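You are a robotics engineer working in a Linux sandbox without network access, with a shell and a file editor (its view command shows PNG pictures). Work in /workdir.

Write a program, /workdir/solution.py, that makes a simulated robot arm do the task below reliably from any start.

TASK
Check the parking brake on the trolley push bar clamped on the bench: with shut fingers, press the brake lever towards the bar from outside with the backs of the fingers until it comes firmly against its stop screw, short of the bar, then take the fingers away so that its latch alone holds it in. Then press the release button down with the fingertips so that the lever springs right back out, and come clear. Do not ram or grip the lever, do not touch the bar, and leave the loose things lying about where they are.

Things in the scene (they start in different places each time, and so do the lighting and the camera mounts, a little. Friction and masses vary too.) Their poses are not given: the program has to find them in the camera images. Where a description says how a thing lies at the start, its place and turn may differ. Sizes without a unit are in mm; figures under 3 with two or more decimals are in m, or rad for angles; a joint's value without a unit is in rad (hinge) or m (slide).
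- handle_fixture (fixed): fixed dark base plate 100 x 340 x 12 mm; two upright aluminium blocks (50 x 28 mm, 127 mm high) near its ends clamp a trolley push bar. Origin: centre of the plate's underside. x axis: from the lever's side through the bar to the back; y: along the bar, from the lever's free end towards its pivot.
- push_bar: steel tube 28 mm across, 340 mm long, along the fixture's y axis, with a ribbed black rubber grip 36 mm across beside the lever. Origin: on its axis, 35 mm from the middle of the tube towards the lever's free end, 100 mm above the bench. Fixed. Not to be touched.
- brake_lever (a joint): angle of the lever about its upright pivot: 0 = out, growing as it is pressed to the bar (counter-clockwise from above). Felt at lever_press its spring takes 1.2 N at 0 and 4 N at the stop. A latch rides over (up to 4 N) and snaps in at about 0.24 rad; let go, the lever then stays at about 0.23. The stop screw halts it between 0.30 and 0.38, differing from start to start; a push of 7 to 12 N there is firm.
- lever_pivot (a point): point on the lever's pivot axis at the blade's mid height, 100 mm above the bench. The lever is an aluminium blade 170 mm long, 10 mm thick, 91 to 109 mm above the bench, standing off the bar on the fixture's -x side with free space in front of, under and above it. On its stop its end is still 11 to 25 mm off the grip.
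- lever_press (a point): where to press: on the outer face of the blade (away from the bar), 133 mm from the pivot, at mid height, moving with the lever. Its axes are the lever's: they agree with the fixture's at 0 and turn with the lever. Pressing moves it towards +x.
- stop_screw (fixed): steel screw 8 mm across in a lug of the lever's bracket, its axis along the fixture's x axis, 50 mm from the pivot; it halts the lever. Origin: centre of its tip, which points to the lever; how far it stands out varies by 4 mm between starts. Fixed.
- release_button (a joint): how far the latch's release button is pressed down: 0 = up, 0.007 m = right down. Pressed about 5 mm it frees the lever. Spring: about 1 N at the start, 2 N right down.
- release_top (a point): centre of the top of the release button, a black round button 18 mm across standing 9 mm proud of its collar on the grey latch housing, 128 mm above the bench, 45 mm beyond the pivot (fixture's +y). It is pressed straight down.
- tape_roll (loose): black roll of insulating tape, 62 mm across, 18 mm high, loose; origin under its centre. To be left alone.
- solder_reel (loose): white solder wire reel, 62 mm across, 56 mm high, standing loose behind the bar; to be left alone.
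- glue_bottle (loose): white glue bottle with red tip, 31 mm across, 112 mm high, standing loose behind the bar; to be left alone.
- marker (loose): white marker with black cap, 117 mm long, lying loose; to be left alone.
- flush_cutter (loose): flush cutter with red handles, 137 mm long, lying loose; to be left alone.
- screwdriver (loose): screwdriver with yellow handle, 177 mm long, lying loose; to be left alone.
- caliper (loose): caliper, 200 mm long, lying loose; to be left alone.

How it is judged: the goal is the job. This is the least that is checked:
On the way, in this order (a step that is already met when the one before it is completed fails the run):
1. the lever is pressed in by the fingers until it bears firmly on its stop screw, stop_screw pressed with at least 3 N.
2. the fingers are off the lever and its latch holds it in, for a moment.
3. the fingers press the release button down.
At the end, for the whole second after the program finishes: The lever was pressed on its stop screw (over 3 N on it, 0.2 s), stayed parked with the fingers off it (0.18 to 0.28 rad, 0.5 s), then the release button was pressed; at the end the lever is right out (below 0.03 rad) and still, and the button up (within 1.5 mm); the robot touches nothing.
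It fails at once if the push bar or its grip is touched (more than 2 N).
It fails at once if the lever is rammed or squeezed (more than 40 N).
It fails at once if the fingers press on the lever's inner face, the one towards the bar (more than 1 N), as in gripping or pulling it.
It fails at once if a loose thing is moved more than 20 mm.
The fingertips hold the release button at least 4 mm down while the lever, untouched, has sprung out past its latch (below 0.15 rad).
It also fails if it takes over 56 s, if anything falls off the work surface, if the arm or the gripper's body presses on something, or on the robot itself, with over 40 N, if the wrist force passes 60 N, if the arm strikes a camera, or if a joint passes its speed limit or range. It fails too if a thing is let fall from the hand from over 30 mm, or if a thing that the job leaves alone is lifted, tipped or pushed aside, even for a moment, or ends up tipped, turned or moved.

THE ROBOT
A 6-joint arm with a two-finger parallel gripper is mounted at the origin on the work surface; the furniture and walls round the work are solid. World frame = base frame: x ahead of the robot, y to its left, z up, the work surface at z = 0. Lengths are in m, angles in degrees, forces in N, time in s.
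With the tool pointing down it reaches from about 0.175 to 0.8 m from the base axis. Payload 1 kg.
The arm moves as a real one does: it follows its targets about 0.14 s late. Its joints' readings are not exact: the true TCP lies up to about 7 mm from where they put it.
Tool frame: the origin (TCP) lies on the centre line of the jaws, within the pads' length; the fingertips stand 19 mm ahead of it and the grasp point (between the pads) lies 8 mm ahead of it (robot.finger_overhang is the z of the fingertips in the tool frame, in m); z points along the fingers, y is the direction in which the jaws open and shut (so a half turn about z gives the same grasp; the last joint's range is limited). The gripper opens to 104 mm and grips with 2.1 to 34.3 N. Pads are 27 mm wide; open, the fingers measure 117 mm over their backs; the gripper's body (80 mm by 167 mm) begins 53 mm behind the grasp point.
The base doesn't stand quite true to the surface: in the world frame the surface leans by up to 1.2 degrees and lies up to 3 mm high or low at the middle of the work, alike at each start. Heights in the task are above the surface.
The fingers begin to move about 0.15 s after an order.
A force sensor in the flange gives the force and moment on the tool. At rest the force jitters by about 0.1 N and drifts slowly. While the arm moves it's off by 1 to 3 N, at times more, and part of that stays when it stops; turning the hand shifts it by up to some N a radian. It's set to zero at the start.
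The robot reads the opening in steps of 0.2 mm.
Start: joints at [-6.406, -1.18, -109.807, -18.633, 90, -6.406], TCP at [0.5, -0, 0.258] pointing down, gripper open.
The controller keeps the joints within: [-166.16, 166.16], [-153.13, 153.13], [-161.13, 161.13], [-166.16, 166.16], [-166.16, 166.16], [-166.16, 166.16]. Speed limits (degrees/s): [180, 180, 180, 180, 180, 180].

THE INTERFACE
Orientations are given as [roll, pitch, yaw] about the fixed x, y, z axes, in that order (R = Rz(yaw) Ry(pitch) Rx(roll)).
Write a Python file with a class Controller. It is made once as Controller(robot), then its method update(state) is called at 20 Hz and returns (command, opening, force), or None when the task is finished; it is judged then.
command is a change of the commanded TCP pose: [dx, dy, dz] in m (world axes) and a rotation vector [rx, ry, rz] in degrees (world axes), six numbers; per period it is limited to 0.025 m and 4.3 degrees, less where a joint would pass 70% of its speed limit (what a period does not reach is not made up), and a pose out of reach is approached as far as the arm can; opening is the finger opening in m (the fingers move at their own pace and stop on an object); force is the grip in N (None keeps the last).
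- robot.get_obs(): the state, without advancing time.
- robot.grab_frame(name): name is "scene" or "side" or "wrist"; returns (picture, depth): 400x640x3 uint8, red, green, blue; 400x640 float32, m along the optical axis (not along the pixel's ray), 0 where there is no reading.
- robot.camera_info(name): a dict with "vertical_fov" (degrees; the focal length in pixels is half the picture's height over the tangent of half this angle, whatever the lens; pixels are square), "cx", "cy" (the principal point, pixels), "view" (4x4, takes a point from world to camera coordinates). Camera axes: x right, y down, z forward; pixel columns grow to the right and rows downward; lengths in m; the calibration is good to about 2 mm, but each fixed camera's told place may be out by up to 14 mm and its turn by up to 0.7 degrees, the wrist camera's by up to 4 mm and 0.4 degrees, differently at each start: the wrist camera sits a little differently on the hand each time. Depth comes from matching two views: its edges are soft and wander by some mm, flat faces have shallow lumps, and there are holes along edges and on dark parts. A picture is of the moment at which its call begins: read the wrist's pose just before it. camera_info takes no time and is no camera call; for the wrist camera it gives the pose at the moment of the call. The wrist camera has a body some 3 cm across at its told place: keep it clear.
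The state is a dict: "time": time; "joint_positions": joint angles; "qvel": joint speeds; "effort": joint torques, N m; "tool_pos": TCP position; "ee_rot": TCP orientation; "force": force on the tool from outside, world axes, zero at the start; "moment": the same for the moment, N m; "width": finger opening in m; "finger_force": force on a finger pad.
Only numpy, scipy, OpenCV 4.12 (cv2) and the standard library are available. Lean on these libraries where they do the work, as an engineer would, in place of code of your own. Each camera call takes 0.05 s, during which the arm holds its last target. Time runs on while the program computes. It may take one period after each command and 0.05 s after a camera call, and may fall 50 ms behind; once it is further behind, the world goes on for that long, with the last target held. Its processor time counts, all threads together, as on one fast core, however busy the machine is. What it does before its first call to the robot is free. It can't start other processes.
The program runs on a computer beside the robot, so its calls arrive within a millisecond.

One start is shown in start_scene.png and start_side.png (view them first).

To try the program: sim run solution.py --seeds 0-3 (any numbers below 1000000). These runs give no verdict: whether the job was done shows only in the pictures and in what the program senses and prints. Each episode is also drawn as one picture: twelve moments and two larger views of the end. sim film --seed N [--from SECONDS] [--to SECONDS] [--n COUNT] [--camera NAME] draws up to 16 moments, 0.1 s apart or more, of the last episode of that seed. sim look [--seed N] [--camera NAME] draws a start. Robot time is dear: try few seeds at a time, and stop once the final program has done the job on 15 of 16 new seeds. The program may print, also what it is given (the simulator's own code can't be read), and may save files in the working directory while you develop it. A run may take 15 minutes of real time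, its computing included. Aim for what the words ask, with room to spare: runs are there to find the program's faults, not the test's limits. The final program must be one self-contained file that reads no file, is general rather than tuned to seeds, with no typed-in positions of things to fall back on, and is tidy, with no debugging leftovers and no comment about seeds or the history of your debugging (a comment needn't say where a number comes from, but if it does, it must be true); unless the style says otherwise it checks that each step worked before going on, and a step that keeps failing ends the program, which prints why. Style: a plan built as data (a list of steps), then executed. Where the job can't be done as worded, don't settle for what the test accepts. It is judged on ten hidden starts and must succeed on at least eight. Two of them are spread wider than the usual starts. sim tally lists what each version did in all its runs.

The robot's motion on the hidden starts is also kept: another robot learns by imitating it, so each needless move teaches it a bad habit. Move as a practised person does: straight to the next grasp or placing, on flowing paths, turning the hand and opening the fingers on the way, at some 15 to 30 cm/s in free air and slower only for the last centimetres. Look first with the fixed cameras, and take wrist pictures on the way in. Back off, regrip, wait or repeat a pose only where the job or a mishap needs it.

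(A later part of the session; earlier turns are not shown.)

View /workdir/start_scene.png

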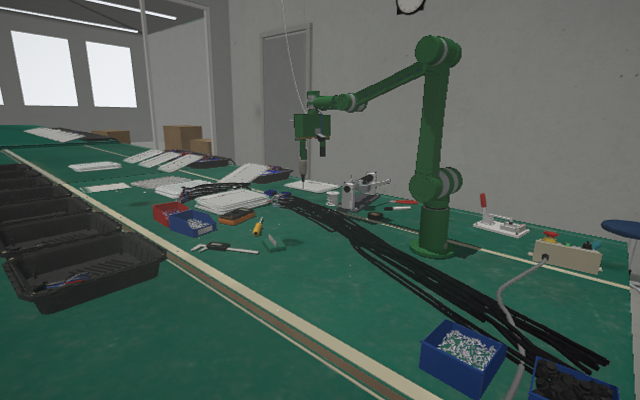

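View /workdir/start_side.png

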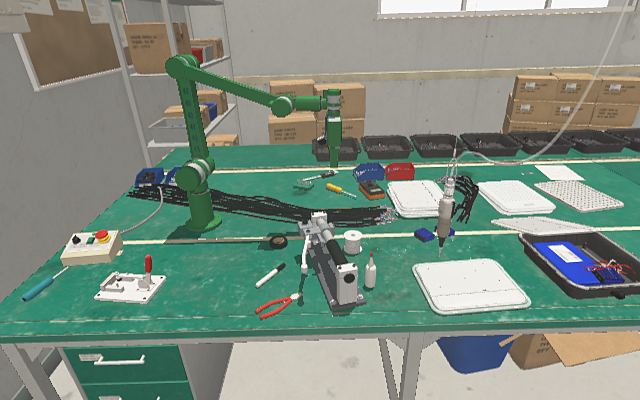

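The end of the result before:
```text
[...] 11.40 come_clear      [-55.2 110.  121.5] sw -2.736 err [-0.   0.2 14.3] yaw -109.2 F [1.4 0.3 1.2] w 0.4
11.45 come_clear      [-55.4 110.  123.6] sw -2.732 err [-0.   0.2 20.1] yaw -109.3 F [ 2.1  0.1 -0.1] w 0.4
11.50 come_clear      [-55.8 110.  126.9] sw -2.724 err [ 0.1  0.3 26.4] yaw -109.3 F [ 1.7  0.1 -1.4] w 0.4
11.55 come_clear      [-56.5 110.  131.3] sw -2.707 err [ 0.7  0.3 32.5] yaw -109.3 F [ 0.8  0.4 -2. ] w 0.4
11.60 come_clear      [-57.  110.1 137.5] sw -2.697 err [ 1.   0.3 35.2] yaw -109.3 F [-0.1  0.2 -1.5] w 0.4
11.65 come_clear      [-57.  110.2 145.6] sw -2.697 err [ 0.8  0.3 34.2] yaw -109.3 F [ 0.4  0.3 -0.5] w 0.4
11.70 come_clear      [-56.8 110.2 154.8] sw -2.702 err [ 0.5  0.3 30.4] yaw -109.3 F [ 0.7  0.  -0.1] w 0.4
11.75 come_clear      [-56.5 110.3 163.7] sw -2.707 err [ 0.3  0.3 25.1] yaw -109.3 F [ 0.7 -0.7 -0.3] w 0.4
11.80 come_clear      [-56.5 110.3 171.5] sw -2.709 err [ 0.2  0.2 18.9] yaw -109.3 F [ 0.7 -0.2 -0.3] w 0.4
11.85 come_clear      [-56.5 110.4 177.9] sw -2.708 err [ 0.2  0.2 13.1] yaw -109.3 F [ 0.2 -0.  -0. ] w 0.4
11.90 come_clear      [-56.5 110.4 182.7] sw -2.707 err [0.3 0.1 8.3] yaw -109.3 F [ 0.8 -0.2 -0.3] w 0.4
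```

View /workdir/pics/film_10_0.png

```bash
cd /workdir; sim film --seed 0 --from 2.4 --to 12 --n 12 --camera wrist; python3 - <<'E'
import pickle,numpy as np,glob
np.set_printoptions(suppress=True,linewidth=200)
fr,log=pickle.load(open(glob.glob('d/r_*')[0],'rb'))
for l in log[44:160:4]+log[165::4]:
    st=l['st'];print('%.2f'%st['time'],st['force'].round(1),st['moment'].round(2),st['finger_force'],st['width'],st['ee_rot'].round(2),st['effort'].round(1))
E
```

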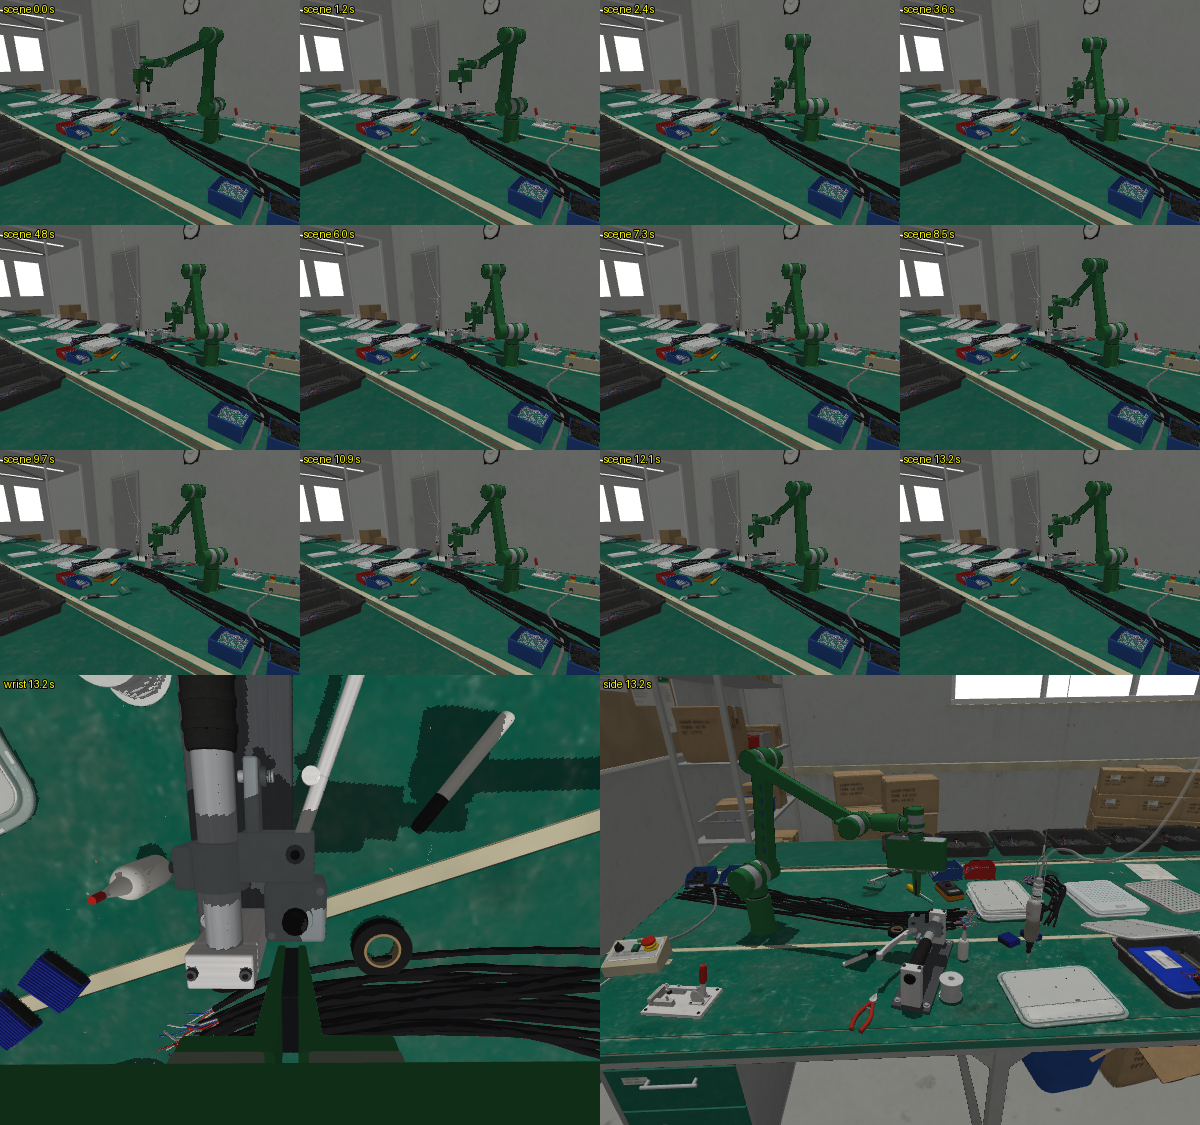

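```text
picture: /workdir/pics/part_0_0.png
2.30 [  4.1 -15.6   0.4] [-0.58 -0.11 -0.07] 0.0 0.000432 [ 179.95   -0.19 -128.83] [-0.4 -8.5  7.  -2.2  0.1 -0.1]
2.50 [  4.2 -16.6  -0.7] [-0.57 -0.14 -0.06] 0.0 0.000432 [ 179.85   -0.11 -126.03] [-0.5 -8.4  8.5 -2.1  0.1 -0.1]
2.70 [  4.8 -15.4  -1. ] [-0.56 -0.13 -0.08] 0.0 0.000432 [-179.97   -0.12 -122.41] [-0.6 -8.3  8.2 -1.5  0.1 -0.1]
2.90 [  4.4 -14.9   1.6] [-0.34  0.09 -0.06] 1.0386351160923368 0.000432 [-180.     -0.13 -118.94] [-0.5 -8.   8.5 -1.7  0.1 -0. ]
3.10 [  4.2 -12.6   2.5] [-0.26  0.16 -0.04] 1.3718398423225153 0.000432 [-179.99   -0.07 -115.55] [ 0.6 -7.9  8.5 -1.7  0.1 -0. ]
3.30 [  3.6 -13.6   2. ] [-0.28  0.2  -0.05] 1.4513047983928118 0.000432 [-179.97   -0.07 -112.12] [ 0.8 -7.9  8.4 -1.6  0.1 -0. ]
3.50 [  4.2 -13.    1.9] [-0.4   0.19 -0.05] 1.33715828997083 0.000432 [-179.98   -0.11 -108.67] [ 1.2 -8.1  8.2 -1.5  0.3 -0. ]
3.70 [  3.  -13.5   3.5] [-0.39  0.34 -0.05] 1.8705421085905982 0.000432 [ 179.99   -0.12 -105.35] [ 1.6 -8.1  8.1 -1.5  0.4 -0. ]
3.90 [  3.  -13.9   3.1] [-0.45  0.38 -0.06] 1.9823476352758007 0.000432 [ 180.     -0.12 -103.41] [ 1.9 -8.   8.  -1.4  0.5 -0. ]
4.10 [  2.6 -13.9   3.8] [-0.52  0.43 -0.05] 2.0776772526005516 0.000432 [ 180.     -0.11 -102.46] [ 2.3 -7.9  7.9 -1.4  0.6 -0. ]
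4.30 [  2.8 -14.2   4. ] [-0.59  0.46 -0.07] 2.1731200810609153 0.000432 [ 180.     -0.1  -101.71] [ 2.6 -7.8  7.7 -1.3  0.7 -0. ]
4.50 [  2.4 -14.6   4.3] [-0.67  0.49 -0.06] 2.268108049611328 0.000432 [ 180.     -0.1  -100.96] [ 2.9 -7.8  7.6 -1.3  0.8 -0. ]
4.70 [  1.8 -14.6   4.7] [-0.69  0.53 -0.07] 2.3309629031427903 0.000432 [ 179.99   -0.1  -100.24] [ 3.  -7.7  7.5 -1.3  0.9 -0. ]
4.90 [  2.3 -14.5   4.3] [-0.67  0.52 -0.07] 2.3679791938047856 0.000432 [179.99  -0.1  -99.55] [ 3.  -7.8  7.6 -1.3  0.9 -0. ]
5.10 [ -1.2 -12.5   6.6] [-0.36  1.   -0.03] 4.070517046571922 0.000432 [179.94  -0.1  -98.87] [ 3.2 -6.8  8.  -1.5  0.9 -0. ]
5.30 [ -4.8 -10.   10.1] [ 0.04  1.61 -0.06] 6.29341584892245 0.000432 [179.85  -0.08 -98.45] [ 3.3 -5.7  8.6 -1.8  0.9 -0. ]
5.50 [ -5.4 -10.1  10.2] [ 0.07  1.65 -0.03] 6.400908539362717 0.000432 [179.84  -0.08 -98.56] [ 3.  -7.8  7.3 -2.   0.9  0.1]
5.70 [ -3.5 -11.5   8.9] [-0.16  1.36 -0.01] 5.407568421796896 0.000432 [179.87  -0.09 -98.91] [ 2.6 -9.4  6.3 -2.1  0.9  0.1]
5.90 [ -1.1 -13.1   7.3] [-0.44  1.03 -0.03] 4.192139769875212 0.000432 [179.92  -0.12 -99.18] [  2.5 -10.2   5.9  -1.9   0.9   0.1]
6.10 [ -0.9 -12.7   7.2] [-0.45  1.02 -0.04] 4.169099606224336 0.000432 [179.92  -0.12 -99.16] [ 2.7 -9.1  6.5 -1.8  0.9 -0. ]
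6.30 [ -0.7 -13.5   6.6] [-0.52  0.96 -0.05] 3.951881557877641 0.000432 [179.92  -0.13 -98.97] [ 2.9 -7.7  7.5 -1.6  0.9 -0. ]
6.50 [ -1.7 -12.4   7.3] [-0.38  1.13 -0.03] 4.532001165789552 0.000432 [179.9   -0.12 -98.74] [ 3.1 -6.7  8.1 -1.5  0.9 -0. ]
6.70 [ -3.1 -10.9   8.8] [-0.15  1.38 -0.04] 5.450532764371019 0.000432 [179.87  -0.1  -98.56] [ 3.2 -6.2  8.4 -1.7  0.9 -0. ]
6.90 [ -3.5 -11.2   8.9] [-0.14  1.38 -0.04] 5.441450080834329 0.000432 [179.87  -0.1  -98.55] [ 3.1 -6.7  8.1 -1.7  0.9  0.1]
7.10 [ -3.5 -10.5   9. ] [-0.1   1.41 -0.02] 5.56339864153415 0.000432 [179.87  -0.1  -98.66] [ 2.9 -8.3  7.1 -1.9  0.9  0.1]
7.30 [  3.1 -16.9   0.7] [-1.01  0.45 -0.09] 1.9575616283691488 0.000432 [ 179.79   -0.05 -100.78] [  2.1 -13.9   6.1  -2.    0.9   0.1]
7.50 [  6.8 -13.4   0. ] [-0.47 -0.24 -0.08] 0.0 0.000432 [ 179.89    0.69 -105.79] [  0.6 -13.3   6.7  -1.6   0.    0.1]
7.70 [  5.7 -13.9  -1.8] [-0.52 -0.15 -0.08] 0.0 0.000432 [ 179.78    0.56 -108.74] [  1.2 -12.3   9.3  -1.6   0.1   0.1]
7.90 [  6.3 -13.    1.2] [-0.52 -0.19 -0.09] 0.0 0.000432 [ 179.79    0.54 -109.22] [  0.8 -11.4   9.   -1.5   0.1   0.1]
8.40 [  6.4 -14.2   0.7] [-0.46 -0.2  -0.07] 0.0 0.000432 [ 179.84    0.54 -108.75] [-0.2 -9.2  7.5 -2.2 -0.1  0.1]
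8.60 [  6.8 -14.9  -0.5] [-0.51 -0.2  -0.08] 0.0 0.000432 [ 179.98    0.11 -109.07] [ 0.2 -9.1  7.2 -2.1 -0.1  0.1]
8.80 [  7.  -14.1  -0.1] [-0.48 -0.21 -0.08] 0.0 0.000432 [-179.98   -0.   -109.14] [-0.6 -9.   7.1 -2.1 -0.   0.1]
9.00 [  6.2 -14.9   0.6] [-0.51 -0.19 -0.09] 0.0 0.000432 [-180.     -0.01 -109.19] [-0.7 -9.1  7.  -2.1 -0.   0.1]
9.20 [  3.9 -13.6   3.3] [-0.29  0.28 -0.09] 1.6443686513230205 0.000432 [-179.95   -0.01 -109.17] [-0.8 -7.8  6.8 -2.2 -0.   0.1]
9.40 [  6.3 -14.5   0.3] [-0.51 -0.2  -0.09] 0.0 0.000432 [ 180.     -0.01 -109.2 ] [-0.7 -9.1  7.  -2.1 -0.   0.1]
9.60 [  5.5 -14.2   1.9] [-0.41  0.03 -0.08] 0.684889464173466 0.000432 [ 180.     -0.01 -109.21] [-0.7 -8.5  6.9 -2.1 -0.   0.1]
9.80 [  5.2 -14.    1.7] [-0.39  0.05 -0.09] 0.7629947497116518 0.000432 [-180.     -0.   -109.22] [-0.6 -8.4  6.8 -2.1 -0.   0.1]
10.00 [  5.  -14.1   2. ] [-0.38  0.08 -0.08] 0.8362861937814614 0.000432 [-180.     -0.   -109.22] [-0.6 -8.4  6.8 -2.1 -0.   0.1]
10.20 [  2.8 -12.7   4.9] [-0.19  0.51 -0.06] 2.246402450837195 0.000432 [-179.97   -0.01 -109.22] [-0.5 -7.2  6.6 -2.2 -0.   0.1]
10.40 [  0.7 -11.9   7.3] [-0.03  0.91 -0.07] 3.4364028392883483 0.000432 [-179.92   -0.01 -109.22] [-0.5 -6.3  6.5 -2.3 -0.   0.1]
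10.60 [  1.  -11.9   7.7] [-0.02  0.92 -0.07] 3.4364000907226 0.000432 [-179.92   -0.01 -109.21] [-0.5 -7.5  6.8 -1.9 -0.   0.1]
10.80 [  1.4 -12.3   7.6] [-0.09  0.76 -0.07] 3.5722033388447016 0.000432 [-179.93   -0.01 -109.22] [-0.5 -8.8  7.2 -1.6 -0.   0.1]
11.00 [  3.9 -13.    6.1] [-0.24  0.37 -0.07] 3.0013531527947634 0.000432 [-179.96   -0.01 -109.22] [-0.5 -9.8  7.6 -1.3 -0.   0.1]
11.20 [  5.2 -13.7   4.5] [-0.38  0.06 -0.08] 2.206630725413561 0.000432 [-180.     -0.   -109.22] [ -0.5 -10.6   7.6  -1.2  -0.    0.1]
11.45 [  7.9 -15.4  -0.3] [-0.6  -0.45 -0.08] 0.6823658750363393 0.000432 [ 179.87    0.01 -109.26] [ -0.4 -13.    8.2  -1.2  -0.1   0. ]
11.65 [  7.3 -14.6   0.6] [-0.5  -0.21 -0.07] 0.0 0.000432 [ 179.6     0.01 -109.25] [ -0.4 -13.3   9.7  -1.6  -0.    0. ]
11.85 [  5.9 -15.3   0.6] [-0.5  -0.19 -0.08] 0.0 0.000432 [ 179.84   -0.01 -109.25] [ -0.4 -11.5   9.1  -1.4  -0.    0. ]
```

View /workdir/pics/part_0_0.png

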